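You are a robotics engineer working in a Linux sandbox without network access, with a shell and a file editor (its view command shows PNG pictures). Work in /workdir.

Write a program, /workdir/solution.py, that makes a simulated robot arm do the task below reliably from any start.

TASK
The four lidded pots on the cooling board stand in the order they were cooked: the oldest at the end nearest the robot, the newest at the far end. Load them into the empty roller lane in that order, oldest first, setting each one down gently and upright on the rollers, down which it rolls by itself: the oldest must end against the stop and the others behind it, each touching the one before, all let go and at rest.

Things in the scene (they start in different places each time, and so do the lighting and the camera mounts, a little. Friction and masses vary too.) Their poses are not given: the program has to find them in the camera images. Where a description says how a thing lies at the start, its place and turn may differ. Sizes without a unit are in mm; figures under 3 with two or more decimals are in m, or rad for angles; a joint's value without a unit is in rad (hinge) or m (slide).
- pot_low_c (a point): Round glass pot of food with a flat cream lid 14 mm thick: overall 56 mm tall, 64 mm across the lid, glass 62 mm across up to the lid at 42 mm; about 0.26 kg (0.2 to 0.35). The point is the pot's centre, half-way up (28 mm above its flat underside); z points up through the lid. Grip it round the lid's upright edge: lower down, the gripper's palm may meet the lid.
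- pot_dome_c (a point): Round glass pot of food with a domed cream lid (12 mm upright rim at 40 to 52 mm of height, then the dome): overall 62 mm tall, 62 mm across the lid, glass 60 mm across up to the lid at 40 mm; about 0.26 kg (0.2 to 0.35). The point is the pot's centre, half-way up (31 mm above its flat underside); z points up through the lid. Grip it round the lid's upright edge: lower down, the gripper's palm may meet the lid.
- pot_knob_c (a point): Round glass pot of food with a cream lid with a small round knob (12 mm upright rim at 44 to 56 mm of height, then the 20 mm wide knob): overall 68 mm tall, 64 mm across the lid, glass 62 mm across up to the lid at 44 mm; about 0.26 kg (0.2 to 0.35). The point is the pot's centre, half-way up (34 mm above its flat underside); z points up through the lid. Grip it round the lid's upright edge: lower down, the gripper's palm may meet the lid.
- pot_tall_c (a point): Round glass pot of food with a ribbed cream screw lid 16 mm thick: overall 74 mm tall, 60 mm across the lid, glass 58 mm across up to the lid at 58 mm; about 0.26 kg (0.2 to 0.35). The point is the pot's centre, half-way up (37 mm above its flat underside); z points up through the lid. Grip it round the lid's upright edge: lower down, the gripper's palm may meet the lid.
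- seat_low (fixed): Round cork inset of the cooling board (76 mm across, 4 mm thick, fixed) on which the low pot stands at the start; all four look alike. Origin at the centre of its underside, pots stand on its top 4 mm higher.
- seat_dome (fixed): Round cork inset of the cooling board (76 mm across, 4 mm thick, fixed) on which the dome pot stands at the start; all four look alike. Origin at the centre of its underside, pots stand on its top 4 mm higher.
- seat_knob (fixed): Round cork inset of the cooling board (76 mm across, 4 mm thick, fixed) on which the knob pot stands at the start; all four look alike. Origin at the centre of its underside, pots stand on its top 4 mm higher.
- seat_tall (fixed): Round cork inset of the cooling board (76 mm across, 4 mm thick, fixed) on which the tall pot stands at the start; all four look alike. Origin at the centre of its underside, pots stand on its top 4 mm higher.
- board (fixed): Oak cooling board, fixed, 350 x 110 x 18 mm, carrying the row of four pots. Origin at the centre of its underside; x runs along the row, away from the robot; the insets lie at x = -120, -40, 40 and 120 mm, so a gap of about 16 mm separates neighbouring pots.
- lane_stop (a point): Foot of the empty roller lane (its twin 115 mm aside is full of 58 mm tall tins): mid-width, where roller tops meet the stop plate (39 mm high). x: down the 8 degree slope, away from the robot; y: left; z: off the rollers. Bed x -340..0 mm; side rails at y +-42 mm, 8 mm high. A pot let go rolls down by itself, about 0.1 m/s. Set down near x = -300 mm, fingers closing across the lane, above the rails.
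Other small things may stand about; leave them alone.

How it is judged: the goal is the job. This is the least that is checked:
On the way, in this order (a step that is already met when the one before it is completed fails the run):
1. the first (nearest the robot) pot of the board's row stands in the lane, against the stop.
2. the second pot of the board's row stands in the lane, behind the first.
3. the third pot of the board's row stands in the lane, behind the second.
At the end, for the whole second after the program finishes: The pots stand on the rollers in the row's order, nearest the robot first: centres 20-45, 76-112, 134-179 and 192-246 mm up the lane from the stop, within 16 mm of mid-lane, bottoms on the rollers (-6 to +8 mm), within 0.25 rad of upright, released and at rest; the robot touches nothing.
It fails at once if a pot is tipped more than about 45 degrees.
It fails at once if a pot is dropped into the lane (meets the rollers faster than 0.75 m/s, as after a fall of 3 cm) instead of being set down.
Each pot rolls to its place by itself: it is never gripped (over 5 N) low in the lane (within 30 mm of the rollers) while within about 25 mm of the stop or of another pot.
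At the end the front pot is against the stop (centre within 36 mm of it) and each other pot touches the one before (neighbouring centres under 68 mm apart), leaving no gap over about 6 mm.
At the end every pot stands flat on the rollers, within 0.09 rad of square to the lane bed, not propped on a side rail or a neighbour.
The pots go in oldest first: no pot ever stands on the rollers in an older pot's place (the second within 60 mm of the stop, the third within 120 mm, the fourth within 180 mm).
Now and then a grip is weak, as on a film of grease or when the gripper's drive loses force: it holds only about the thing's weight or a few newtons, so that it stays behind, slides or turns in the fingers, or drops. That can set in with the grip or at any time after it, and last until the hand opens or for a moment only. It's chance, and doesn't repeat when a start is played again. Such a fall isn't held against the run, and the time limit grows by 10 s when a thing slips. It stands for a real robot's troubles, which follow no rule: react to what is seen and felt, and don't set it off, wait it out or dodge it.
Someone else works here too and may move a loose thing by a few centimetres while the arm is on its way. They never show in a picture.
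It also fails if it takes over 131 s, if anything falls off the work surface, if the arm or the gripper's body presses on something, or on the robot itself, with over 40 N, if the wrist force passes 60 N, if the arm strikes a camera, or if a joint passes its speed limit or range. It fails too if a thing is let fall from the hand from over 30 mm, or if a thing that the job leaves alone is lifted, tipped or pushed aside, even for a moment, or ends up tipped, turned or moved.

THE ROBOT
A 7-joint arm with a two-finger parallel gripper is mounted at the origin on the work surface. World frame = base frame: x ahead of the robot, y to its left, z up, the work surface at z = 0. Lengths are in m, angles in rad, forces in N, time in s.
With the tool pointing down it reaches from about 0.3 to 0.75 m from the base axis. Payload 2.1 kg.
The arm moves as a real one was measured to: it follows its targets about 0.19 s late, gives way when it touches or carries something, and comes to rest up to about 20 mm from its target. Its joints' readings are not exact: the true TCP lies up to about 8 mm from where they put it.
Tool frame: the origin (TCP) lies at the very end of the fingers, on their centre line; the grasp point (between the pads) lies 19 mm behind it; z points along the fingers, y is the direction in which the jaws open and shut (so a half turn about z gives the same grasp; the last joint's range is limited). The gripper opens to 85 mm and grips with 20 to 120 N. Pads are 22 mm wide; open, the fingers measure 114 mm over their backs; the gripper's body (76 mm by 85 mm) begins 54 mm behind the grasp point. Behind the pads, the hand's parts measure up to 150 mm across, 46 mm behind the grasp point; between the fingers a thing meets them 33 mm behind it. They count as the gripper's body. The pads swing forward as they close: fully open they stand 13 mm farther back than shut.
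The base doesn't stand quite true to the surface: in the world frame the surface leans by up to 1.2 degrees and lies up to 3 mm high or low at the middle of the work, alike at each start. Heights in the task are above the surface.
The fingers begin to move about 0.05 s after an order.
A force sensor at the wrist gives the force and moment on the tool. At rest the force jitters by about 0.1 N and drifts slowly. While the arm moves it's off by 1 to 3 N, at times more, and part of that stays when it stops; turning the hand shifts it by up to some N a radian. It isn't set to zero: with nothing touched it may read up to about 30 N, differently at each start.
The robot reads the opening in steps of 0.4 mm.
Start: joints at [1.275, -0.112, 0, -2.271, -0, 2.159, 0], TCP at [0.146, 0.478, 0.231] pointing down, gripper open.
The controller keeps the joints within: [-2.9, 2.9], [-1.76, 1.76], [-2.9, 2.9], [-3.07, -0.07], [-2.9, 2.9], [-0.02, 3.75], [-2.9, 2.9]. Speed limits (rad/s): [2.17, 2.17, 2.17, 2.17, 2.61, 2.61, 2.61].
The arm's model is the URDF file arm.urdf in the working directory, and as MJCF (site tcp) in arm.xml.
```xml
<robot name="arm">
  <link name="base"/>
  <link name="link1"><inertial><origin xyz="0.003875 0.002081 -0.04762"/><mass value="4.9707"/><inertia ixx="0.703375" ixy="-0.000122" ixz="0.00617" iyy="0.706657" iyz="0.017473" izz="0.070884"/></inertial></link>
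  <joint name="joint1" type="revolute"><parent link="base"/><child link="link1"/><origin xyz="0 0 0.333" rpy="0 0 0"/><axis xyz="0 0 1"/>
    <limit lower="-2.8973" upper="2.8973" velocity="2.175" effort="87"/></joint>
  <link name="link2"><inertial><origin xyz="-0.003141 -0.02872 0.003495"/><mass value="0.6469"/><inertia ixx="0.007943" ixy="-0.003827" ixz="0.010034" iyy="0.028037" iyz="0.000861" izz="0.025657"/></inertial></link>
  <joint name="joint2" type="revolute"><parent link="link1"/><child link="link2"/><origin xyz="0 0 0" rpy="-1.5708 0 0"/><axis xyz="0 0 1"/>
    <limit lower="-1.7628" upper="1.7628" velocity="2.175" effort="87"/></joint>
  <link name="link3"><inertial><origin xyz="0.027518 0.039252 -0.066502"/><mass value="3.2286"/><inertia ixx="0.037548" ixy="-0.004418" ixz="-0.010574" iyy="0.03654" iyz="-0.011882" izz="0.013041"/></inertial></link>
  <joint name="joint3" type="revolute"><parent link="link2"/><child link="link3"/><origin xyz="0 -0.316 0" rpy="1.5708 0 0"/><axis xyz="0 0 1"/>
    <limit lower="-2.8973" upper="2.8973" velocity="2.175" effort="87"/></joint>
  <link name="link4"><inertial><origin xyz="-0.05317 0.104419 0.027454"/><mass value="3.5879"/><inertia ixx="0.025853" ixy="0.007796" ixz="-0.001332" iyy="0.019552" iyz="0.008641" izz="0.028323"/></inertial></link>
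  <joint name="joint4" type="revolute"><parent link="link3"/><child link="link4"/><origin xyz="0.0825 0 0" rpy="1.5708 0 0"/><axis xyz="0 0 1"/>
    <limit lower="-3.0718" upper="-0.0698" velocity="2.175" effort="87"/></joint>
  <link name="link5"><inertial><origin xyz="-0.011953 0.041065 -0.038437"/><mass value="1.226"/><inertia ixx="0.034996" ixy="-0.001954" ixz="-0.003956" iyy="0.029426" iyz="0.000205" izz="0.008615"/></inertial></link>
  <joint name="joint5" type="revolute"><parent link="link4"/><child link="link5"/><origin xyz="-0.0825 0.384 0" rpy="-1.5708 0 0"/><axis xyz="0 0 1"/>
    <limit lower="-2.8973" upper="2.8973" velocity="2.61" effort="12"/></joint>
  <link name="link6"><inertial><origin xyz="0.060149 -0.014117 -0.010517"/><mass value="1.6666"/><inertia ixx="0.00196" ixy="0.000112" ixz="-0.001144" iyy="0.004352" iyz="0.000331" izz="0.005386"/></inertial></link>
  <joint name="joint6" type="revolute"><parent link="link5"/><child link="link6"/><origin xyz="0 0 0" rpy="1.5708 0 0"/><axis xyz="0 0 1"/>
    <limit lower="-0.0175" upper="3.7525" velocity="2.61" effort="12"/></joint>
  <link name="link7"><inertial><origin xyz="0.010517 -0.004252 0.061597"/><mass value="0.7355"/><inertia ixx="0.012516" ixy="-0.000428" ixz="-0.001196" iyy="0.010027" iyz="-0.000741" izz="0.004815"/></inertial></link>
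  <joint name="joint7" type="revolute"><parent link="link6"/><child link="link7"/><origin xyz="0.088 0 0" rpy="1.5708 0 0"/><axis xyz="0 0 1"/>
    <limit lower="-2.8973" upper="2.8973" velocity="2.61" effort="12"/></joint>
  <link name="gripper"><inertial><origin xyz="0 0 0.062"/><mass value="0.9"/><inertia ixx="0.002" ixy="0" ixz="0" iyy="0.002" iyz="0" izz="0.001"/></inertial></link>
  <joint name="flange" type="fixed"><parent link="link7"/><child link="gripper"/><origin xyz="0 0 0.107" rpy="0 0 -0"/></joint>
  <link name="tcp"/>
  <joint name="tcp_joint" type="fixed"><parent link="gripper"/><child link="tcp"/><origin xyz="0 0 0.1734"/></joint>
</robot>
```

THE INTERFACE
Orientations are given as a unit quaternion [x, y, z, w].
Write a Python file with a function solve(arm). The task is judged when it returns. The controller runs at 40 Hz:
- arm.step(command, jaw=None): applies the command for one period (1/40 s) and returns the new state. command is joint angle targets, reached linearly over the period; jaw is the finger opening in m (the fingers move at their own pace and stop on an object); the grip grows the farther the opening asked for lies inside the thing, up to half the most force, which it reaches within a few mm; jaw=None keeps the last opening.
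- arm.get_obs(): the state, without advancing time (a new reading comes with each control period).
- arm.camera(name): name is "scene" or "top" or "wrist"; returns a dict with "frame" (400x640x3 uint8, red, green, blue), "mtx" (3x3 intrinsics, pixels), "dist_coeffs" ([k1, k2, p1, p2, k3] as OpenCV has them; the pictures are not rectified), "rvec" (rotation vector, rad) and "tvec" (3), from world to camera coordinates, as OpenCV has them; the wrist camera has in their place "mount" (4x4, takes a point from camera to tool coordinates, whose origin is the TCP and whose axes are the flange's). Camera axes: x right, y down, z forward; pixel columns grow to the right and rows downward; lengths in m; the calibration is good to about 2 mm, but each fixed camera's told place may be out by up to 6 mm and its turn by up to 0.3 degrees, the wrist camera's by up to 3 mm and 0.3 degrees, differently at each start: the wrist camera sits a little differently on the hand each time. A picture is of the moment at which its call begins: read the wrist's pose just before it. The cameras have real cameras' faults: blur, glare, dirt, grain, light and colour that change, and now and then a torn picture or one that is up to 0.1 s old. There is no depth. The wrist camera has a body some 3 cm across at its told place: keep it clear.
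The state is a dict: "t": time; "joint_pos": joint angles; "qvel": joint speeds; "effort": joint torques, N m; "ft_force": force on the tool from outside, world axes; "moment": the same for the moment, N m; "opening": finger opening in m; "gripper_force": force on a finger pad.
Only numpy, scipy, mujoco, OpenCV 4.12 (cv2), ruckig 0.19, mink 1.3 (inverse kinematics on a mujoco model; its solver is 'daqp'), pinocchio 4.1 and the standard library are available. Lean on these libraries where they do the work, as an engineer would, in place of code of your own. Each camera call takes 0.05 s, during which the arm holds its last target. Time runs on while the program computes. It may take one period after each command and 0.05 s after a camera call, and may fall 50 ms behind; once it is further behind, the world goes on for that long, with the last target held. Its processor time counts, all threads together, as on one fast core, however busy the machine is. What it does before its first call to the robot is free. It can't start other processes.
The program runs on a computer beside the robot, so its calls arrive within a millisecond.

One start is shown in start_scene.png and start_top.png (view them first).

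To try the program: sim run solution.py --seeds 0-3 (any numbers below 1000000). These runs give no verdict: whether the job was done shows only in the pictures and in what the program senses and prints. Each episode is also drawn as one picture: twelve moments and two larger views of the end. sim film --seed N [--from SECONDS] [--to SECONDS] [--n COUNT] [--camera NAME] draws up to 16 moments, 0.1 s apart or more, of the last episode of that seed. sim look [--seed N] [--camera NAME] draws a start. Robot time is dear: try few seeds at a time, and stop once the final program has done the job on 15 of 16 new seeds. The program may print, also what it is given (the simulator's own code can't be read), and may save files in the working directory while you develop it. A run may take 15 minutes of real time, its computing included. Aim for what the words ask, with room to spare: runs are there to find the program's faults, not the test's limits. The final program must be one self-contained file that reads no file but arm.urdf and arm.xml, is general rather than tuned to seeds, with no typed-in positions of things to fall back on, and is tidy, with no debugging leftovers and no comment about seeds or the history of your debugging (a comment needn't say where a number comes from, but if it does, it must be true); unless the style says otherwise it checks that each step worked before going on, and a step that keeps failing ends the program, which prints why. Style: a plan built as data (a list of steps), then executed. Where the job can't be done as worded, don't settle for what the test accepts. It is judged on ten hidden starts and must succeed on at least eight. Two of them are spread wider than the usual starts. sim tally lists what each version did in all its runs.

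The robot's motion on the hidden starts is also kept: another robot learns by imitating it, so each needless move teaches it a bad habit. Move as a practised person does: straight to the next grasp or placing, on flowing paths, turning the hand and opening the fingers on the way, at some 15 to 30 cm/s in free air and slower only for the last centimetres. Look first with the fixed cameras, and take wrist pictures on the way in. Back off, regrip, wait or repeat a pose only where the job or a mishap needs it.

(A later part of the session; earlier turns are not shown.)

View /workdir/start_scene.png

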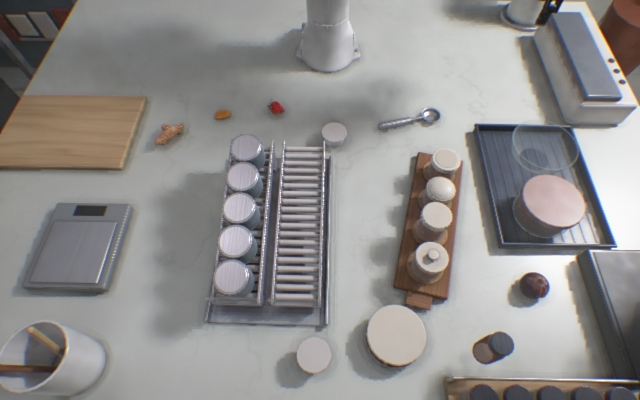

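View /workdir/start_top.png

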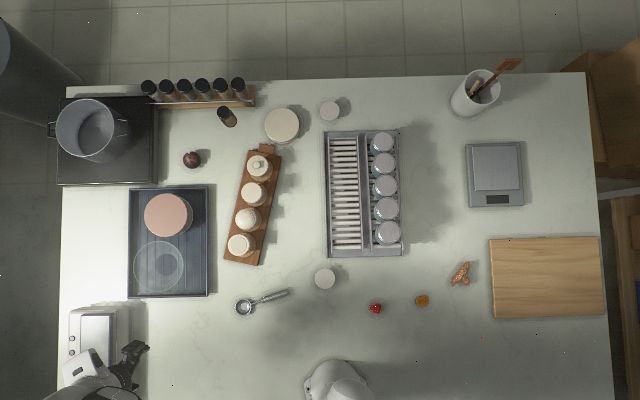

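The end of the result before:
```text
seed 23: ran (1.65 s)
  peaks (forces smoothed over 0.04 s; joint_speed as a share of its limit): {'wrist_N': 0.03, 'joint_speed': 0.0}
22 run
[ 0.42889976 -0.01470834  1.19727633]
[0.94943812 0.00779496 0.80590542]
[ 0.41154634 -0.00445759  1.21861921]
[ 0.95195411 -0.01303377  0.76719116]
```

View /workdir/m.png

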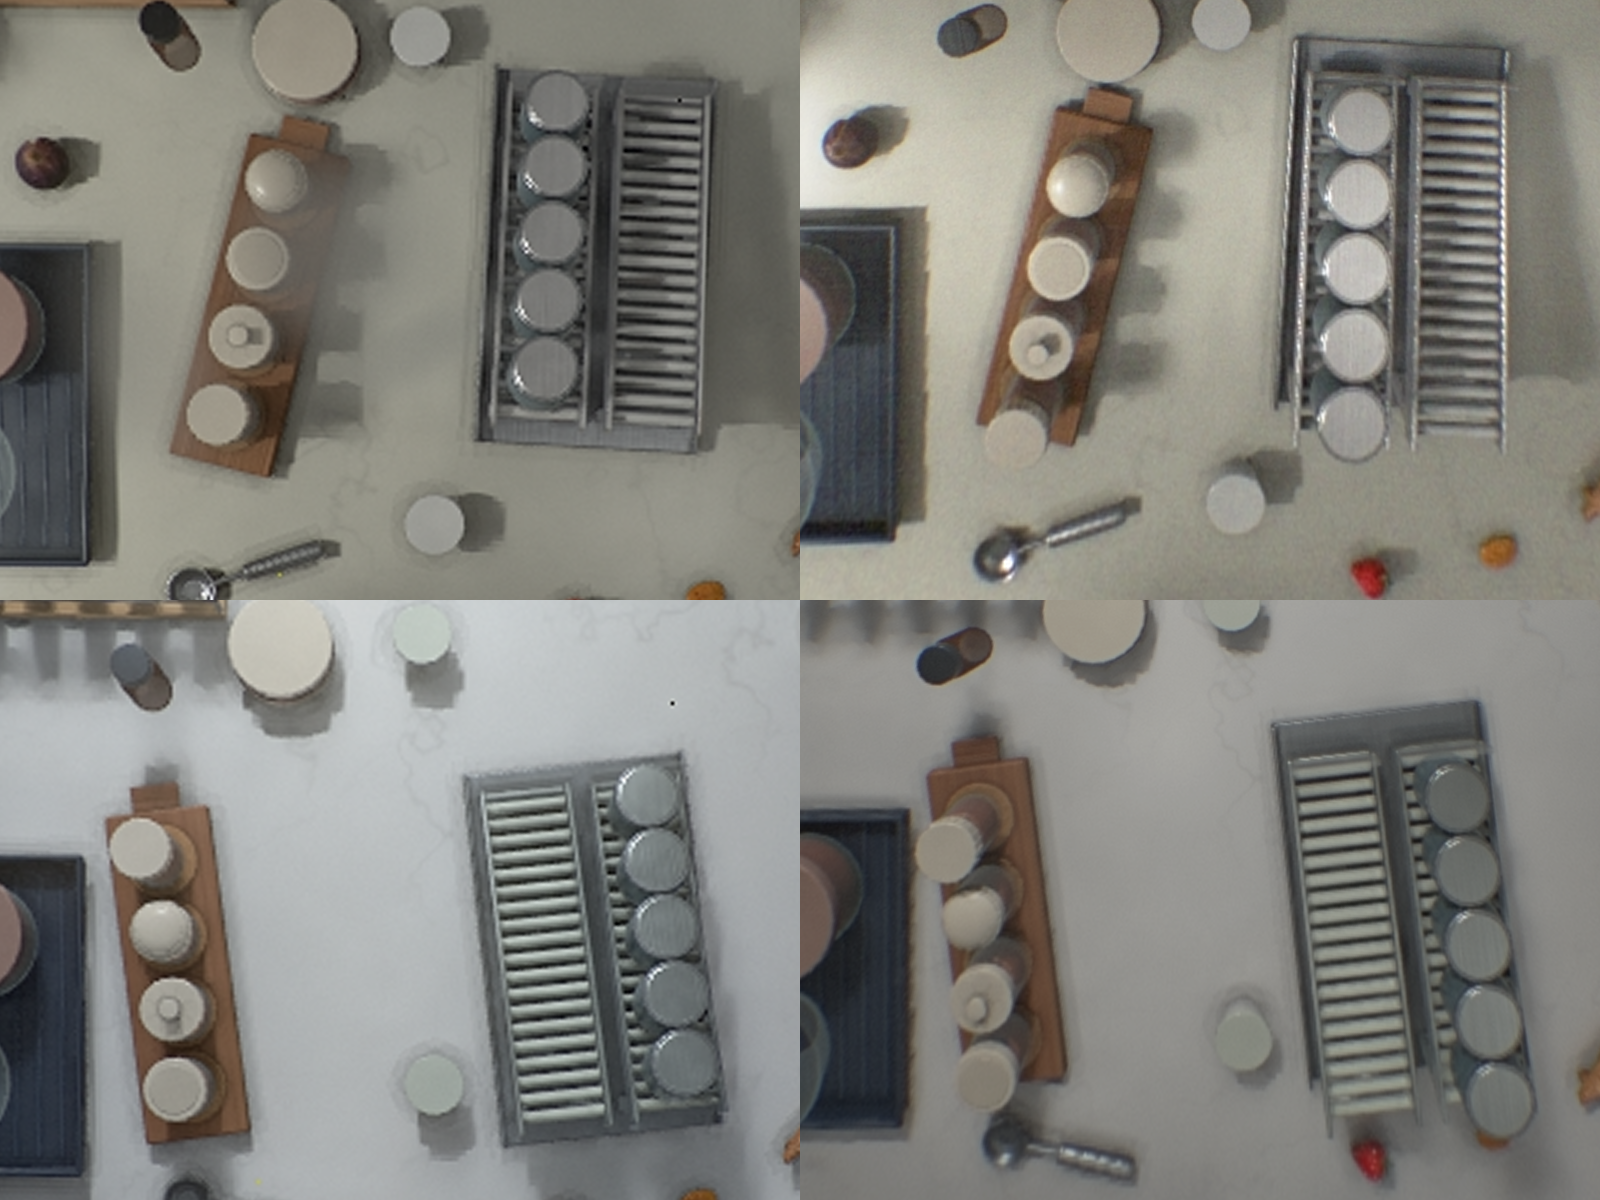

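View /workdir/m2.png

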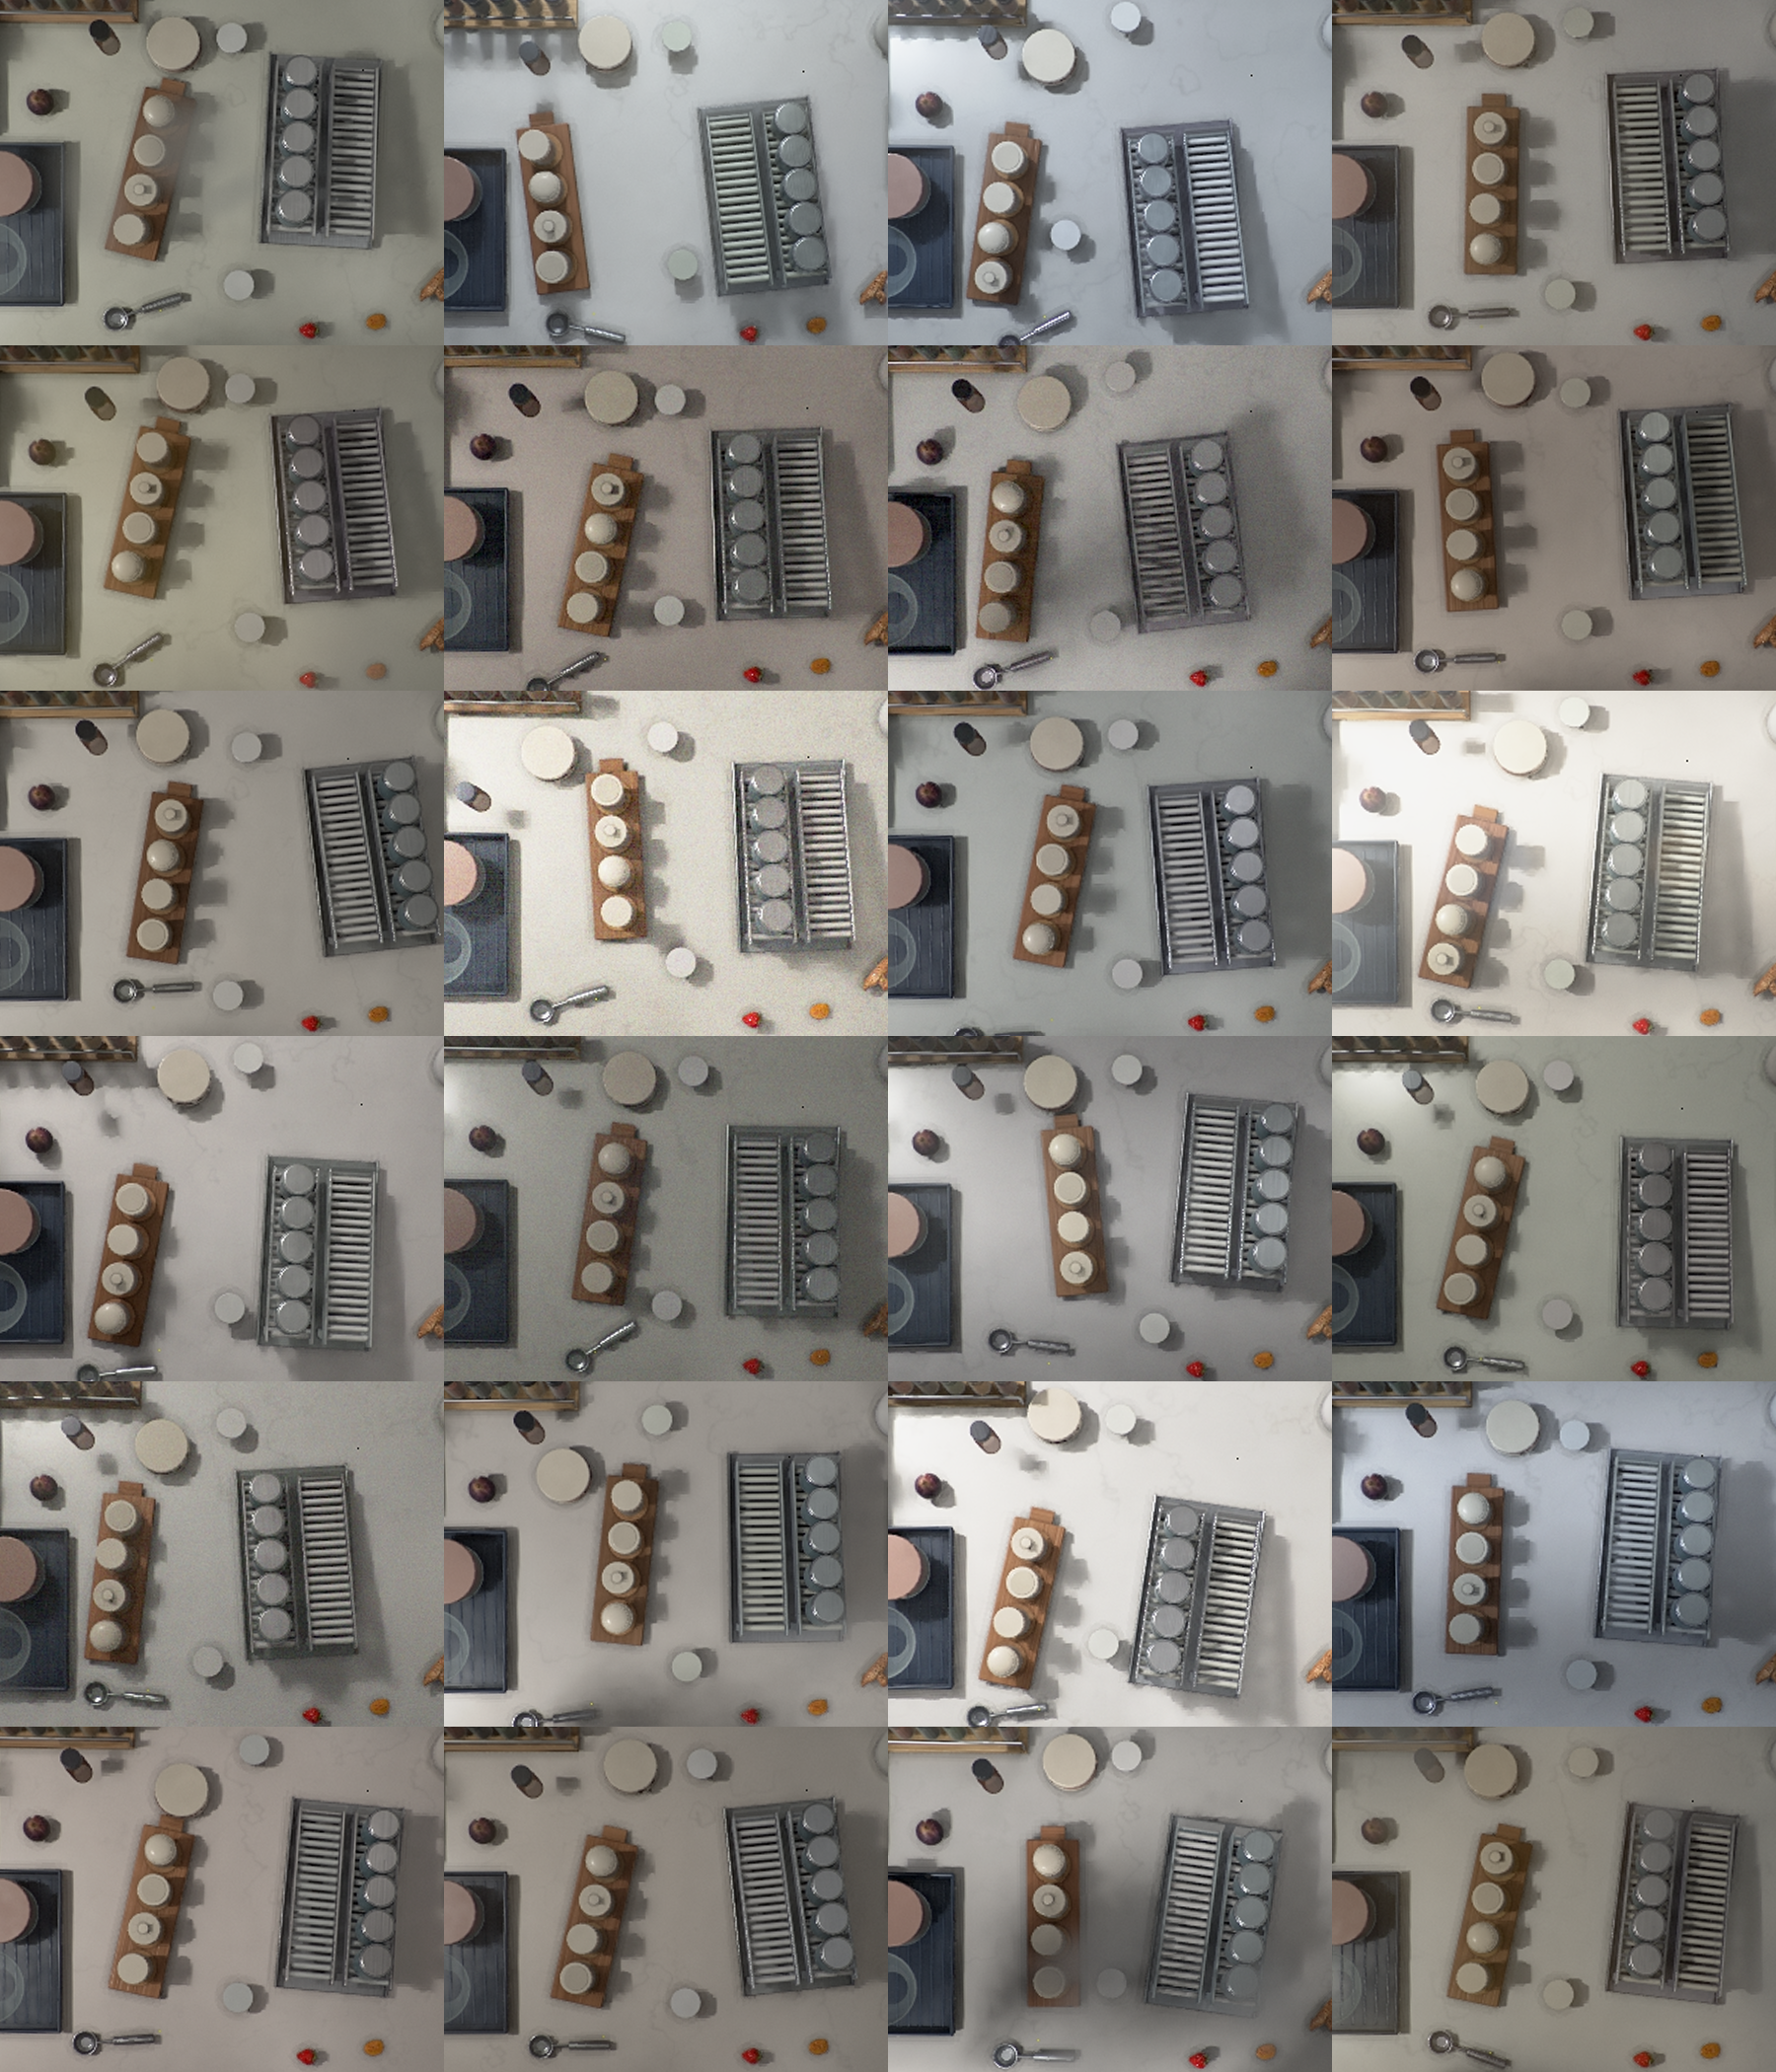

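```bash
cd /workdir; python -c "
import cv2,numpy as np,pickle
d=pickle.load(open('data/f1.pkl','rb'))
a=np.mean([c['frame'] for c in d['scene']],0)[90:320,170:510,::-1]
b=np.mean([c['frame'] for c in d['top']],0)[90:320,170:510,::-1]
cv2.imwrite('m.png',cv2.resize(np.vstack([a,b])*1.3,None,fx=4,fy=4,interpolation=cv2.INTER_CUBIC))
"
```

View /workdir/m.png

```text
[ WARN:0@0.048] global loadsave.cpp:1063 imwrite_ Unsupported depth image for selected encoder is fallbacked to CV_8U.
```

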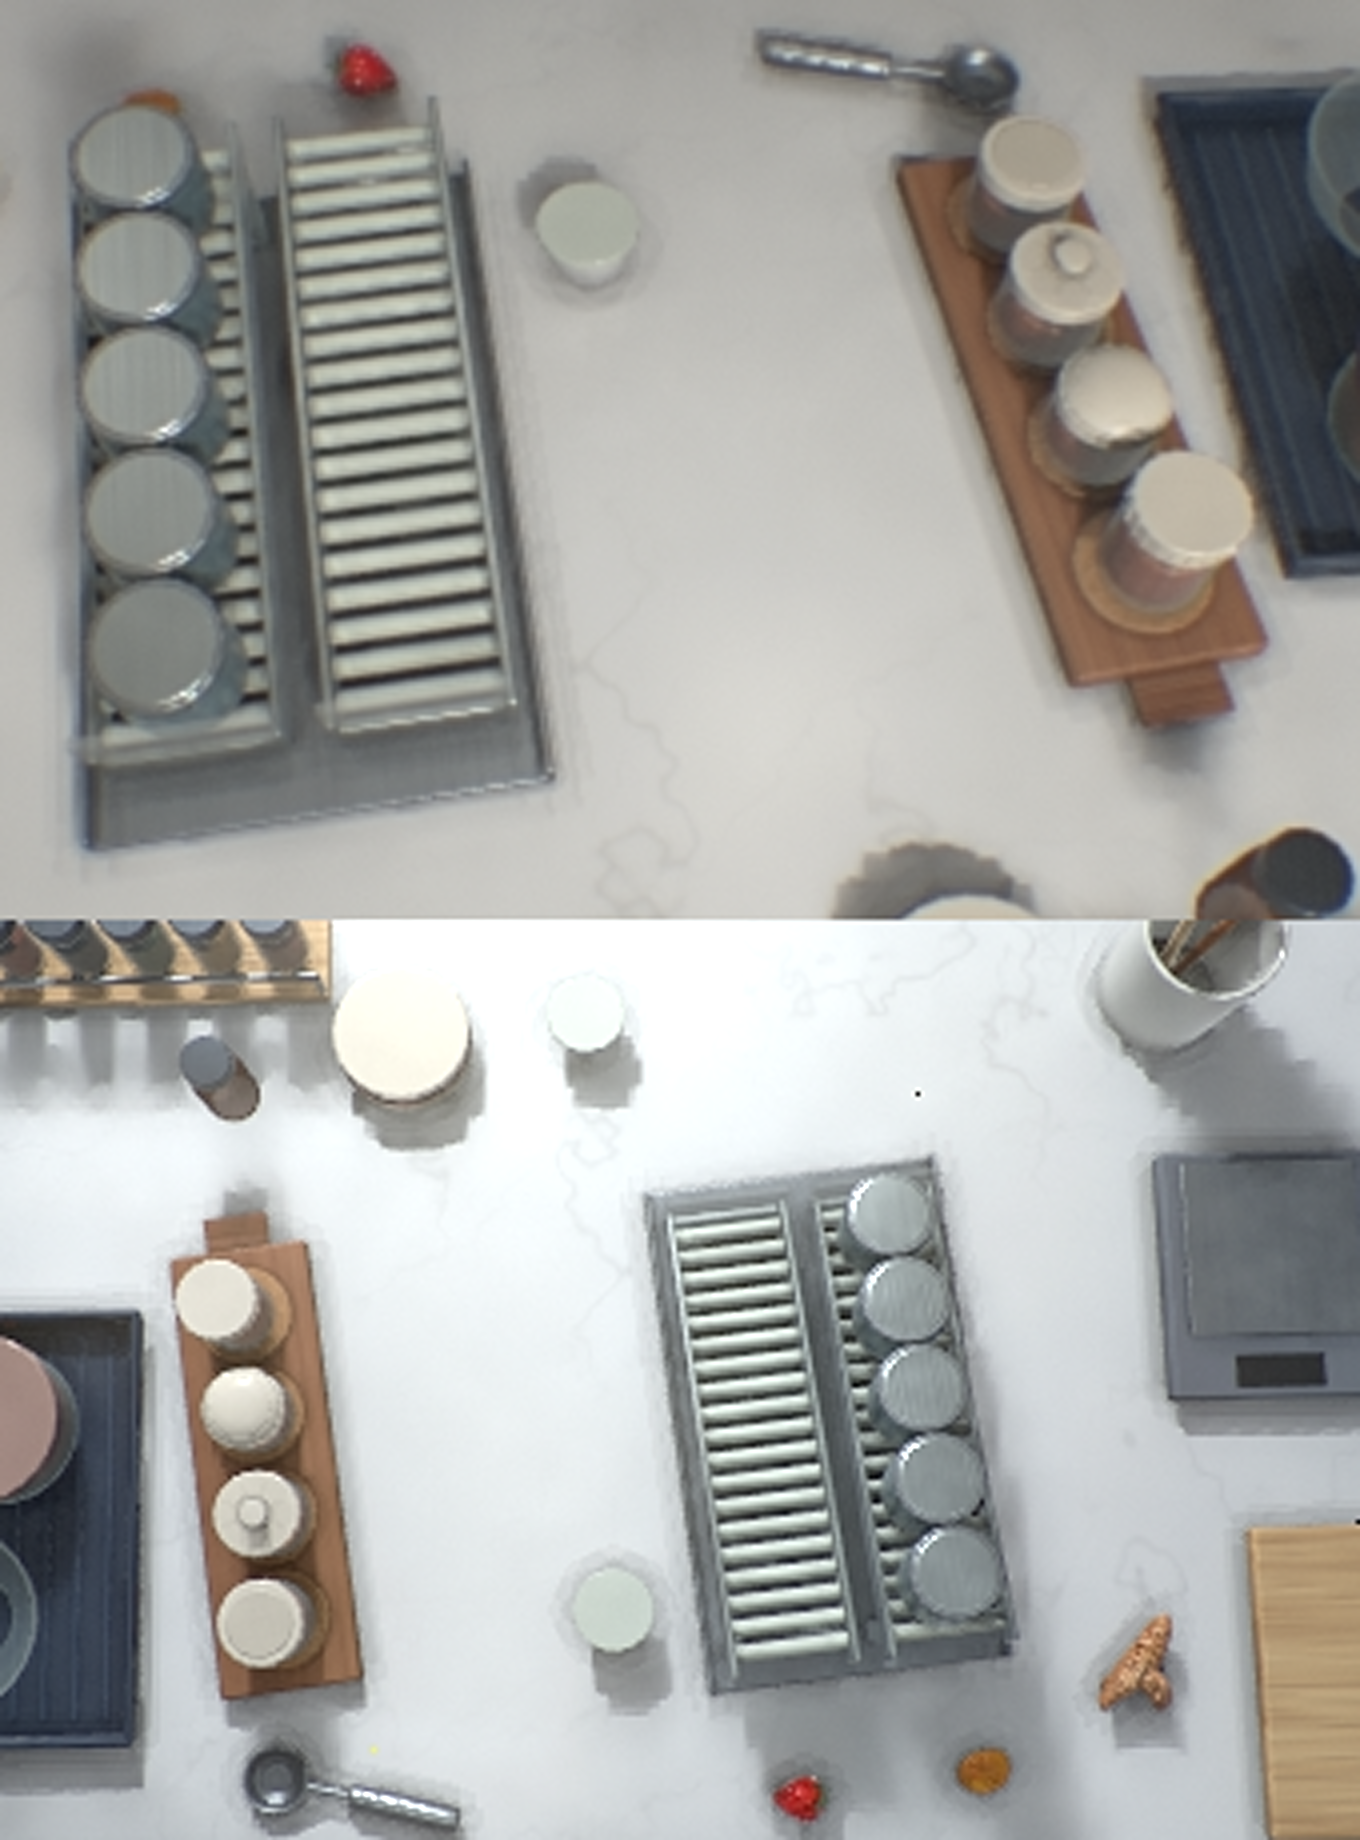

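```bash
cd /workdir; cat > lane0.py <<'E'
import cv2,numpy as np,pickle
from scipy.optimize import minimize
from scipy.spatial.transform import Rotation as Ro
def samp(c,img,P):
    uv=cv2.projectPoints(P.reshape(-1,3),c['rvec'],c['tvec'],c['mtx'],c['dist_coeffs'])[0].reshape(*P.shape[:-1],2).astype('f4')
    return cv2.remap(img,uv[...,0],uv[...,1],cv2.INTER_CUBIC)
def grid(xs,ys,z=0):
    X,Y=np.meshgrid(xs,ys,indexing='ij');return np.stack([X,Y,X*0+z],-1)
def R(yaw): return Ro.from_euler('ZY',[yaw,np.radians(8)]).as_matrix()
def gray(cs): return np.log(np.mean([c['frame'] for c in cs],0).mean(2).astype('f4')+10)
def coarse(c,g):
    best=(-1,)
    for yaw in np.radians(np.arange(-16,17,1.5)):
        P=grid(np.arange(-.3,.3,.002),np.arange(-.3,.3,.003))@R(yaw).T+[.54,-.08,.06]
        I=samp(c,g,P);I=I-cv2.blur(I,(1,8))
        z=I*np.exp(2j*np.pi*np.arange(len(I))*2/15.5)[:,None]
        f=lambda a:cv2.blur(a.astype('f4'),(26,31))
        e=cv2.blur(np.hypot(f(z.real),f(z.imag)),(1,150))
        i=np.unravel_index(e.argmax(),e.shape)
        if e[i]>best[0]:best=(e[i],yaw,P[i])
    return best
if __name__=='__main__':
  ims=[]
  for s in (1,2,7,10,17,19):
    d=pickle.load(open(f'data/f{s}.pkl','rb'))
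    e,yaw,p=coarse(d['top'][0],gray(d['top']));print(s,e,yaw,p)
    row=[]
    for c in('top','scene'):
        I=samp(d[c][0],gray(d[c]),grid(np.arange(.2,-.2,-.0005),np.arange(.06,-.06,-.0005))@R(yaw).T+p)
        pr=I[:,70:170].mean(1); pr-=cv2.blur(pr,(1,31)).ravel()
        ps=np.arange(14,17,.02);print(c,ps[np.argmax([abs((pr*np.exp(2j*np.pi*np.arange(800)*.5/q)).sum()) for q in ps])])
        row.append(cv2.normalize(np.exp(I),None,0,255,cv2.NORM_MINMAX).astype('u1'))
    ims.append(np.hstack(row))
  cv2.imwrite('m.png',np.vstack([np.hstack(ims[:3]),np.hstack(ims[3:])]))
E
python lane0.py
```

View /workdir/m.png

```text
1 0.17210503 0.11344640137963143 [ 0.50559834 -0.0929778   0.06501023]
top 16.499999999999947
scene 16.979999999999936
2 0.19746038 0.08726646259971647 [ 0.47301276 -0.15512419  0.07029881]
top 16.979999999999936
scene 16.979999999999936
7 0.13369428 0.061086523819801536 [ 0.59718869 -0.26886098  0.05359804]
top 16.699999999999942
scene 16.73999999999994
10 0.15625587 0.08726646259971647 [ 0.55169527 -0.10005701  0.05860827]
top 16.499999999999947
scene 16.639999999999944
17 0.18029456 0.008726646259971648 [ 0.59597649 -0.13951379  0.05220631]
top 16.619999999999944
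scene 16.83999999999994
19 0.12880212 -0.09599310885968812 [ 0.59655471 -0.11257048  0.05164961]
top 16.75999999999994
scene 16.77999999999994
```

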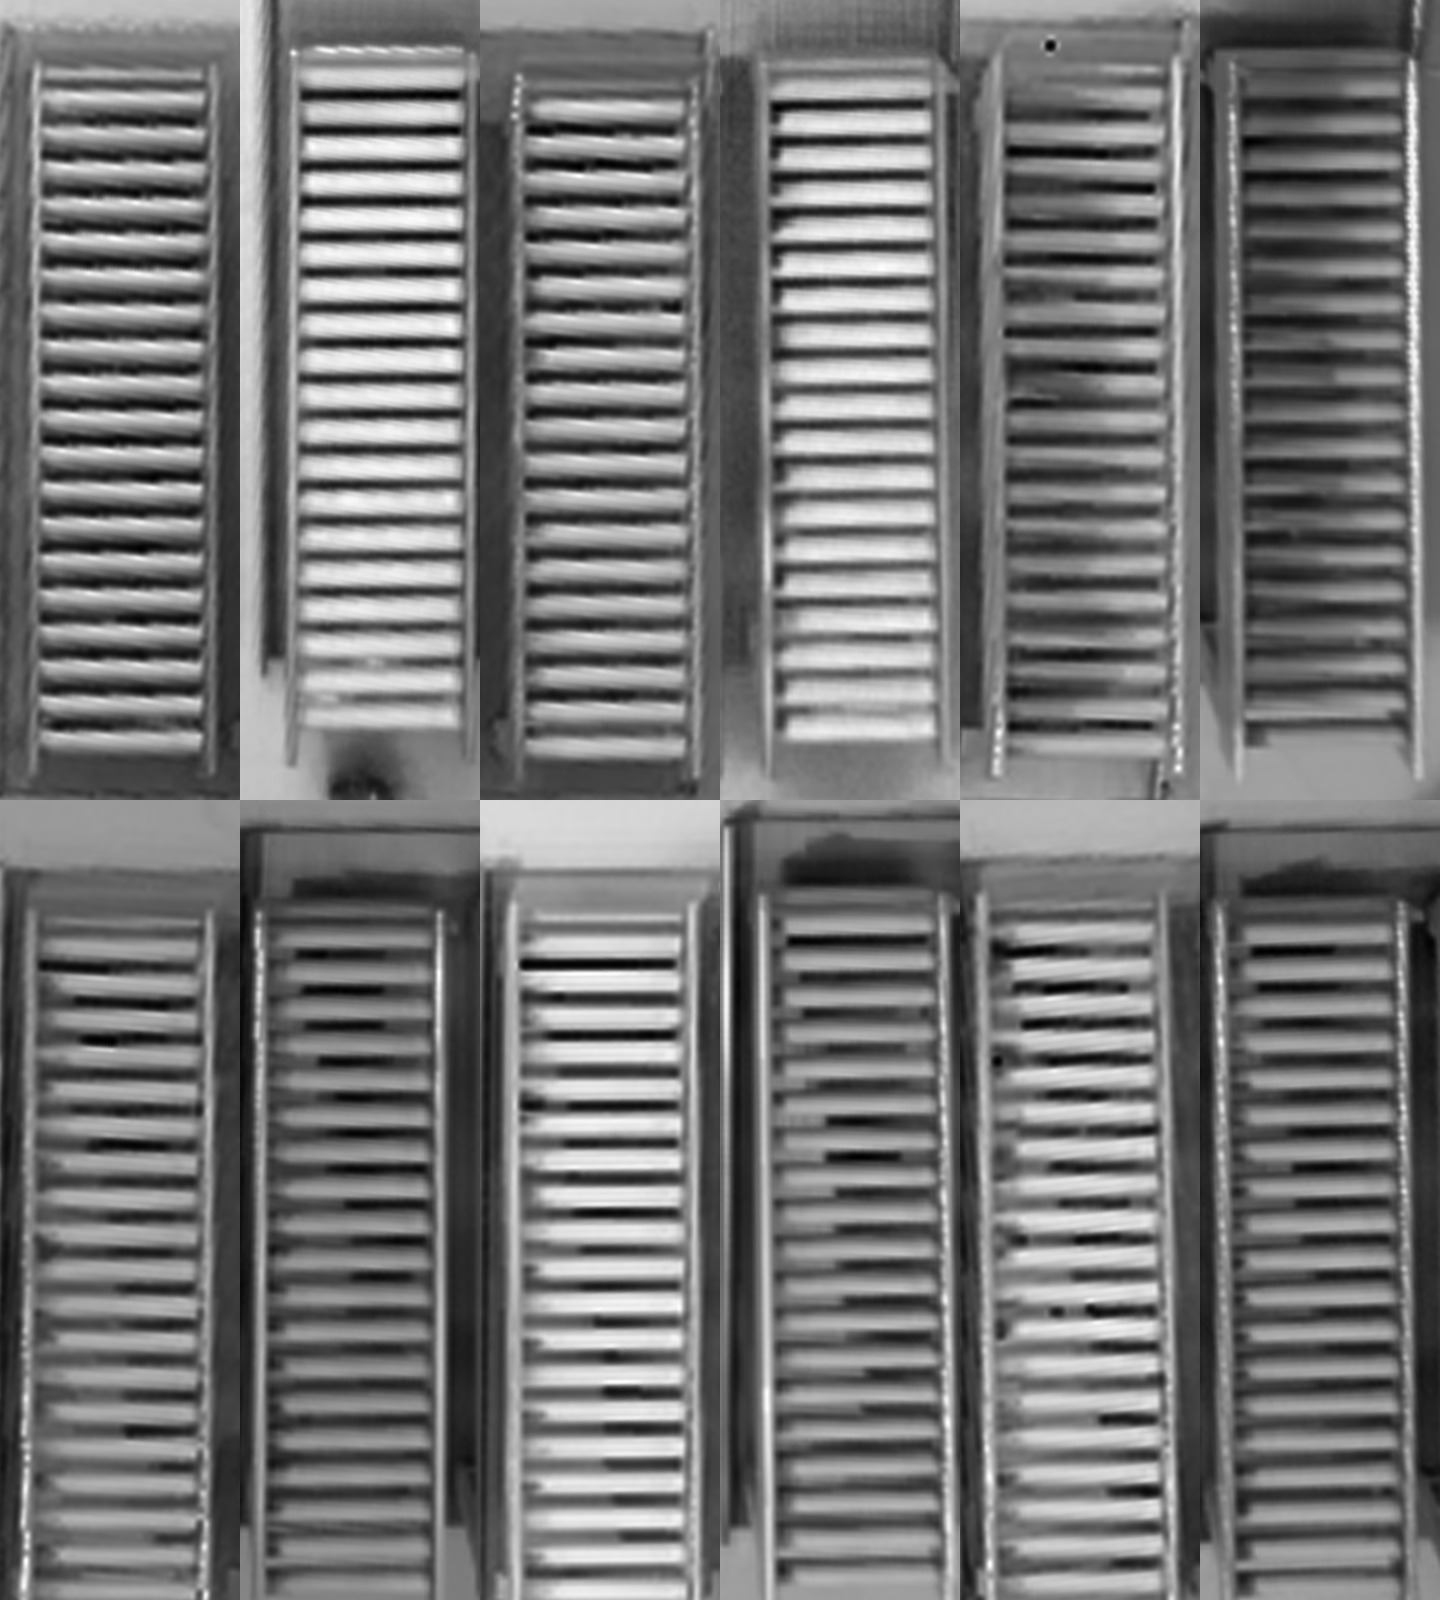

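```bash
cd /workdir; cat > per.py <<'E'
import itertools
from collections import namedtuple
import cv2, numpy as np
from scipy.spatial.transform import Rotation

PotKind = namedtuple("PotKind", "name radius rim_low rim_top")
POT_KINDS = (PotKind("low", 0.032, 0.042, 0.056), PotKind("dome", 0.031, 0.040, 0.052),
             PotKind("knob", 0.032, 0.044, 0.056), PotKind("tall", 0.030, 0.058, 0.074))
SLOPE=np.radians(8); BED=0.34; ROLLERS=19; PITCH=BED/ROLLERS; RAIL_Y=0.044; RAIL_Z=0.008
SEAT_Z=.022

def frame(yaw, tilt=0.0):
    return Rotation.from_euler("ZY", [yaw, tilt]).as_matrix()

def grid(*axes):
    return np.stack(np.meshgrid(*axes, indexing="ij"), -1)

def span(half, step):
    n = round(half / step)
    return np.arange(-n, n + 1) * step

class View:
    def __init__(self, shot, rot, trans):
        self.rot, self.trans = rot, trans
        self.mtx, self.dist = shot["mtx"], shot["dist_coeffs"]
        self.eye = -rot.T @ trans
        self.rgb=shot['frame']
        log = np.log(cv2.GaussianBlur(shot["frame"].astype(np.float32), (0, 0), 0.6) + 12)
        self.light = log[..., 1].copy()
        self.warmth = log[..., 0] - log[..., 2]
    def project(self, points):
        p = points.astype(np.float32) @ self.rot.T.astype(np.float32) + self.trans.astype(np.float32)
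        x, y = p[..., 0] / p[..., 2], p[..., 1] / p[..., 2]
        k1,k2,_,_,k3=map(float,self.dist)
        r2 = x * x + y * y
        s = 1 + r2 * (k1 + r2 * (k2 + r2 * k3))
        m=self.mtx.astype('f4')
        return m[0, 0] * x * s + m[0, 2], m[1, 1] * y * s + m[1, 2]
    def sample(self, image, points):
        u, v = self.project(points)
        w=u.shape[-1]
        return cv2.remap(image, u.reshape(-1, w), v.reshape(-1, w), cv2.INTER_LINEAR, borderMode=cv2.BORDER_CONSTANT, borderValue=np.nan).reshape(u.shape)

def fixed(shots):
    s=dict(shots[0]); s['frame']=np.median([c['frame'] for c in shots],0)
    return View(s,cv2.Rodrigues(s['rvec'])[0],s['tvec'])

def contrast(view,image,origins,more,less,scale):
    d=view.sample(image,origins[...,None,:]+more)-view.sample(image,origins[...,None,:]+less)
    return np.nan_to_num(np.tanh(d/scale)).mean(-1)

def board_score(view,origins,yaw):
    a=np.linspace(-.165,.165,16); b=np.array([-.045,-.035,.035,.045])
    def ring(d): return np.vstack([grid(a,[-.055-d,.055+d],[0]).reshape(-1,3),grid([-.175-d,.175+d],b,[0]).reshape(-1,3)])@frame(yaw).T
    return ring

def find_board(v):
    best=(-9,)
    for yaw in np.radians(span(32,2)):
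        P=grid(span(.4,.005),span(.5,.005),[0])[:,:,0]@frame(yaw).T+[.52,0.05,.018]
        I=np.nan_to_num(v.sample(v.warmth,P))
        x,y=np.abs(grid(span(.19,.005),span(.07,.005))).transpose(2,0,1)
        inside=(x<.176)&(y<.056)
        T=np.where(inside,np.where(y>.034,1,.4),0).astype('f4')
        m=cv2.matchTemplate(I,T,cv2.TM_CCOEFF_NORMED)
        i,j=np.unravel_index(m.argmax(),m.shape)
        if m[i,j]>best[0]: best=(m[i,j],P[i+T.shape[0]//2,j+T.shape[1]//2],yaw)
    return best

def lane_score(v,origins,yaw):
    R=frame(yaw,SLOPE)
    xs=-(np.arange(ROLLERS)+.5)*PITCH
    rol=grid(xs,[-.028,0,.028],[-.004]).reshape(-1,3)
    h=np.array([PITCH/2,0,0])
    rail=grid(np.linspace(-.335,-.005,16),[-RAIL_Y,RAIL_Y],[RAIL_Z]).reshape(-1,3)
    def ridge(p,d,sc):
        c,a,b=(v.sample(v.light,origins[...,None,:]+(p+k*d)@R.T) for k in (0,1,-1))
        return np.nan_to_num(np.tanh((c-np.maximum(a,b))/sc)).mean(-1)
    return ridge(rol,h,.25)+.6*ridge(rail,np.array([0,.005,0]),.15)

def coarse_lane(v):
    best=(-9,)
    for yaw in np.radians(span(24,3)):
        P=grid(span(.34,.003),span(.42,.004),[0])[:,:,0]@frame(yaw,SLOPE).T+[.54,-.05,.065]
        I=np.nan_to_num(v.sample(v.light,P)); I=np.tanh((I-cv2.blur(I,(1,6)))/.1)
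        ph=(2*np.pi*.003/PITCH*np.arange(len(I)))[:,None].astype('f4')
        e=cv2.blur(np.hypot(*(cv2.blur(I*f(ph),(19,18)) for f in (np.cos,np.sin))),(1,101))
        i=np.unravel_index(e.argmax(),e.shape)
        if e[i]>best[0]:best=(e[i],P[i]+frame(yaw,SLOPE)[:,0]*BED/2,yaw)
    return best

def fit_lane(v,p,yaw,z):
    p=p.copy();p[2]=z
    for rx,sx,ry,sy,ra,sa in((.03,.003,.012,.003,4,1),(.003,.001,.003,.001,1,.25)):
        best=(-9,)
        mid=p-frame(yaw,SLOPE)[:,0]*BED/2
        for a in yaw+np.radians(span(ra,sa)):
            O=mid+frame(a,SLOPE)[:,0]*BED/2+grid(span(rx,sx),span(ry,sy),[0]).reshape(-1,3)@frame(a).T
            s=lane_score(v,O,a)
            if s.max()>best[0]:best=(s.max(),O[s.argmax()],a)
        _,p,yaw=best
    return best

def lid_outline(eye,centre,kind,n=40):
    a=np.linspace(0,2*np.pi,n,endpoint=False)
    out=np.stack([np.cos(a),np.sin(a),0*a],-1)
    rim=out*kind.radius
    near=((eye-centre-rim)*out).sum(-1)>0
    rim[:,2]=np.where(near,kind.rim_low,kind.rim_top)
    return rim,out

def lid_score(v,O,kind,gap):
    rim,out=lid_outline(v.eye,O.mean(0),kind)
    return contrast(v,v.light,O,rim-gap*out,rim+gap*out,.25)
if __name__=='__main__':
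  import pickle,time
  np.set_printoptions(precision=4,suppress=True,linewidth=200)
  ims=[]
  for s in range(24):
    d=pickle.load(open(f'data/f{s}.pkl','rb'))
    vs=[fixed(d[c]) for c in('top','scene')]
    t=time.process_time()
    b=find_board(vs[0]);t1=time.process_time();c=coarse_lane(vs[0]);t2=time.process_time()
    l=[fit_lane(v,c[1],c[2],.04) for v in vs];t3=time.process_time()
    # height where both rays meet
    A=[(x[1]-v.eye)/(x[1]-v.eye)[2] for x,v in zip(l,vs)]
    dz=-(l[0][1]-l[1][1])[0]/(A[0]-A[1])[0]
    print(s,'board %.2f'%b[0],b[1][:2],round(np.degrees(b[2])),'lane %.2f %.2f %.2f'%(c[0],l[0][0],l[1][0]),l[0][1][:2],(l[0][1]-l[1][1])[:2],np.degrees([l[0][2],l[1][2]]),'z %.4f'%(.04+dz),np.diff([t,t1,t2,t3]))
    S=np.zeros((4,4,2));Q=np.zeros((4,4,2,3))
    for i,x in enumerate((-.12,-.04,.04,.12)):
      for k,kind in enumerate(POT_KINDS):
        for j,v in enumerate(vs):
          O=b[1]+frame(b[2])[:,0]*x+grid(span(.03,.0015),span(.02,.0015),[.004]).reshape(-1,3)
          sc=lid_score(v,O,kind,.003);S[i,k,j]=sc.max();Q[i,k,j]=O[sc.argmax()]-O.mean(0)
    print('   ',S.max(1).T.ravel(),[POT_KINDS[k].name for k in S.sum(2).argmax(1)],(Q[:,0,0,0]-Q[:,0,1,0]))
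E
python per.py
```

```text
0 board 0.44 [0.5478 0.2028] -14 lane 0.57 1.27 1.35 [ 0.7782 -0.2197] [0.028  0.0001] [-3.  -2.5] z 0.0899 [0.0439 0.0306 0.0388]
    [0.9272 0.9519 0.8556 0.7234 0.4245 0.9648 0.9724 0.9383] ['tall', 'dome', 'dome', 'dome'] [0.0345 0.0165 0.015  0.0105]
1 board 0.59 [0.476  0.2912] 8 lane 0.62 1.14 0.99 [ 0.6653 -0.077 ] [-0.0069  0.0086] [6.   6.25] z 0.0284 [0.0426 0.0313 0.0393]
    [0.9728 0.981  0.9391 0.829  0.5624 0.7372 0.5163 0.8284] ['tall', 'dome', 'dome', 'tall'] [-0.003  -0.0045  0.003   0.006 ]
2 board 0.60 [0.4558 0.2761] -8 lane 0.60 1.28 1.23 [ 0.6286 -0.1445] [-0.0014  0.0032] [5.25 5.5 ] z 0.0378 [0.0421 0.032  0.0395]
    [0.9819 0.9404 0.9517 0.9499 0.5884 0.6421 0.8183 0.9558] ['dome', 'dome', 'dome', 'dome'] [0.006  0.     0.0135 0.003 ]
3 board 0.61 [0.5145 0.1803] -2 lane 0.58 1.35 1.37 [ 0.7299 -0.1169] [-0.0187 -0.0067] [2.75 3.  ] z 0.0054 [0.0428 0.0311 0.0392]
    [0.8825 0.9457 0.9641 0.9531 0.3119 0.6738 0.9336 0.955 ] ['tall', 'dome', 'dome', 'dome'] [0.009  0.0135 0.0045 0.003 ]
4 board 0.55 [0.5641 0.2093] -12 lane 0.58 1.42 1.28 [ 0.7492 -0.2215] [-0.0206 -0.0048] [4.5 5.5] z 0.0021 [0.0413 0.0315 0.0391]
    [0.841  0.9493 0.9557 0.8526 0.4083 0.9436 0.9661 0.9447] ['tall', 'dome', 'dome', 'dome'] [0.009  0.0075 0.006  0.015 ]
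5 board 0.64 [0.4883 0.1896] -12 lane 0.59 1.39 1.31 [ 0.7083 -0.2153] [ 0.0053 -0.0061] [2.  2.5] z 0.0490 [0.0416 0.0304 0.0384]
    [0.9697 0.9666 0.9182 0.9622 0.5845 0.9072 0.8874 0.955 ] ['tall', 'dome', 'dome', 'dome'] [0.021 0.009 0.006 0.009]
6 board 0.59 [0.4718 0.2612] -6 lane 0.56 1.22 1.32 [ 0.6795 -0.0243] [-0.0215 -0.0057] [6.75 6.75] z -0.0008 [0.0418 0.0314 0.0396]
    [0.8059 0.9547 0.9699 0.907  0.3149 0.8685 0.935  0.8576] ['tall', 'tall', 'dome', 'dome'] [ 0.015   0.      0.     -0.0045]
7 board 0.61 [0.5374 0.2317] 4 lane 0.59 1.33 1.39 [ 0.7551 -0.2571] [-0.0257 -0.0048] [4. 4.] z -0.0074 [0.0416 0.0319 0.0386]
    [0.8736 0.9557 0.9716 0.9621 0.2996 0.5542 0.8442 0.8647] ['tall', 'dome', 'dome', 'dome'] [ 0.003   0.0075 -0.0045 -0.003 ]
8 board 0.61 [0.5211 0.1716] -10 lane 0.59 1.44 1.41 [ 0.7248 -0.1793] [ 0.0025 -0.0037] [6.75 6.75] z 0.0443 [0.0417 0.0316 0.0393]
    [0.9857 0.9781 0.9483 0.9829 0.6623 0.8709 0.9182 0.9824] ['low', 'dome', 'dome', 'dome'] [0.0135 0.0165 0.0015 0.0045]
9 board 0.61 [0.5725 0.1589] 4 lane 0.60 1.38 1.17 [ 0.7355 -0.261 ] [ 0.0072 -0.0028] [2.   2.75] z 0.0525 [0.042  0.0327 0.0403]
    [0.9526 0.9111 0.9574 0.9534 0.5541 0.8695 0.9603 0.8105] ['dome', 'dome', 'dome', 'dome'] [0.0255 0.009  0.0135 0.0135]
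10 board 0.64 [0.5146 0.1687] -12 lane 0.58 1.43 1.44 [ 0.6854 -0.0884] [-0.0015 -0.0064] [4.5  5.25] z 0.0374 [0.0422 0.0316 0.0395]
    [0.8968 0.9641 0.9695 0.9673 0.3258 0.8642 0.9578 0.976 ] ['dome', 'dome', 'dome', 'dome'] [0.009  0.012  0.0015 0.0015]
11 board 0.50 [0.4702 0.2428] -14 lane 0.57 1.26 1.29 [ 0.6948 -0.2154] [-0.0229  0.0011] [-4.75 -4.25] z -0.0030 [0.0412 0.0321 0.0392]
    [0.9412 0.8271 0.8602 0.8382 0.6476 0.8934 0.9457 0.9311] ['dome', 'dome', 'dome', 'tall'] [ 0.003  -0.0045  0.0015  0.0105]
12 board 0.58 [0.4487 0.2504] -10 lane 0.60 1.34 1.13 [ 0.6227 -0.2136] [0.0151 0.0022] [-3. -3.] z 0.0644 [0.0423 0.032  0.0398]
    [0.9482 0.9836 0.9688 0.9653 0.4816 0.7016 0.84   0.9278] ['low', 'dome', 'dome', 'dome'] [ 0.    -0.003  0.009 -0.003]
13 board 0.61 [0.5317 0.1695] -8 lane 0.58 1.32 1.38 [ 0.6935 -0.1342] [-0.011   0.0007] [-0.75 -0.25] z 0.0206 [0.0413 0.0311 0.0399]
    [0.9601 0.9676 0.9518 0.8875 0.4927 0.9273 0.9538 0.9561] ['dome', 'dome', 'dome', 'dome'] [0.0195 0.009  0.009  0.006 ]
14 board 0.65 [0.547  0.1282] 6 lane 0.62 1.32 1.20 [ 0.7578 -0.1652] [-0.0201 -0.0007] [-5.25 -4.75] z 0.0015 [0.0414 0.0312 0.0397]
    [0.9755 0.9696 0.9693 0.8861 0.5558 0.8919 0.961  0.9259] ['dome', 'dome', 'dome', 'dome'] [ 0.006   0.0105  0.     -0.0015]
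15 board 0.61 [0.5023 0.2071] -12 lane 0.61 1.25 1.15 [ 0.6667 -0.2592] [-0.0019  0.004 ] [-0.75 -1.75] z 0.0368 [0.0415 0.0318 0.0391]
    [0.9679 0.9686 0.9631 0.8984 0.3839 0.8607 0.9367 0.9163] ['knob', 'dome', 'dome', 'dome'] [ 0.0105  0.012   0.0015 -0.0015]
16 board 0.60 [0.5027 0.268 ] -6 lane 0.61 1.25 1.08 [ 0.7059 -0.1492] [-0.0092 -0.0109] [3.75 3.5 ] z 0.0244 [0.0418 0.0315 0.0392]
    [0.9392 0.953  0.799  0.9349 0.4364 0.7597 0.6513 0.8838] ['tall', 'dome', 'dome', 'dome'] [-0.003  -0.003   0.0075 -0.006 ]
17 board 0.63 [0.5394 0.1385] -6 lane 0.60 1.36 1.48 [ 0.732  -0.1371] [-0.0091  0.0041] [1.   1.25] z 0.0231 [0.0411 0.0318 0.0397]
    [0.9345 0.9779 0.9757 0.9717 0.5745 0.961  0.9747 0.9602] ['dome', 'dome', 'dome', 'dome'] [-0.009  -0.006  -0.0075  0.0045]
18 board 0.60 [0.4526 0.2381] -12 lane 0.59 1.34 1.04 [ 0.6202 -0.2083] [-0.0024 -0.0024] [-8.25 -8.  ] z 0.0362 [0.0416 0.0315 0.0389]
    [0.9195 0.9381 0.9674 0.9295 0.4843 0.8077 0.9097 0.9435] ['tall', 'dome', 'dome', 'dome'] [ 0.009   0.0105 -0.0015 -0.003 ]
19 board 0.62 [0.5209 0.2201] -2 lane 0.55 1.30 1.40 [ 0.7375 -0.1214] [-0.0182 -0.0014] [-4.75 -4.75] z 0.0048 [0.0408 0.0311 0.0378]
    [0.973  0.9795 0.9797 0.9543 0.3995 0.9011 0.9424 0.9076] ['tall', 'dome', 'dome', 'dome'] [ 0.021   0.0015  0.0015 -0.0015]
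20 board 0.63 [0.5267 0.2019] -12 lane 0.62 1.41 1.37 [ 0.7262 -0.1529] [0.0074 0.0039] [-5.25 -4.75] z 0.0535 [0.0406 0.0313 0.0378]
    [0.9484 0.9551 0.966  0.9229 0.4122 0.9202 0.9037 0.8359] ['tall', 'dome', 'dome', 'dome'] [0.0315 0.012  0.0105 0.009 ]
21 board 0.59 [0.5066 0.2028] -14 lane 0.60 1.42 1.39 [ 0.7166 -0.1292] [-0.0103  0.0019] [6.25 6.25] z 0.0220 [0.041  0.0306 0.0381]
    [0.9761 0.9608 0.9756 0.9393 0.4205 0.8654 0.9708 0.9551] ['dome', 'dome', 'dome', 'dome'] [0.021  0.021  0.012  0.0075]
22 board 0.50 [0.5058 0.1696] 2 lane 0.60 1.20 1.35 [ 0.6896 -0.1302] [-0.0147 -0.0043] [-8.25 -8.5 ] z 0.0144 [0.0408 0.0311 0.0376]
    [0.7589 0.8822 0.9757 0.9333 0.3599 0.8419 0.9662 0.9322] ['knob', 'dome', 'dome', 'dome'] [0.0135 0.018  0.006  0.003 ]
23 board 0.59 [0.5079 0.1855] -12 lane 0.60 1.23 1.35 [ 0.7022 -0.2696] [ 0.0011 -0.0096] [-6.5 -6. ] z 0.0419 [0.0412 0.0309 0.0387]
    [0.926  0.8926 0.9574 0.9514 0.4829 0.9145 0.9601 0.9787] ['tall', 'dome', 'dome', 'dome'] [0.03   0.0045 0.006  0.006 ]
```

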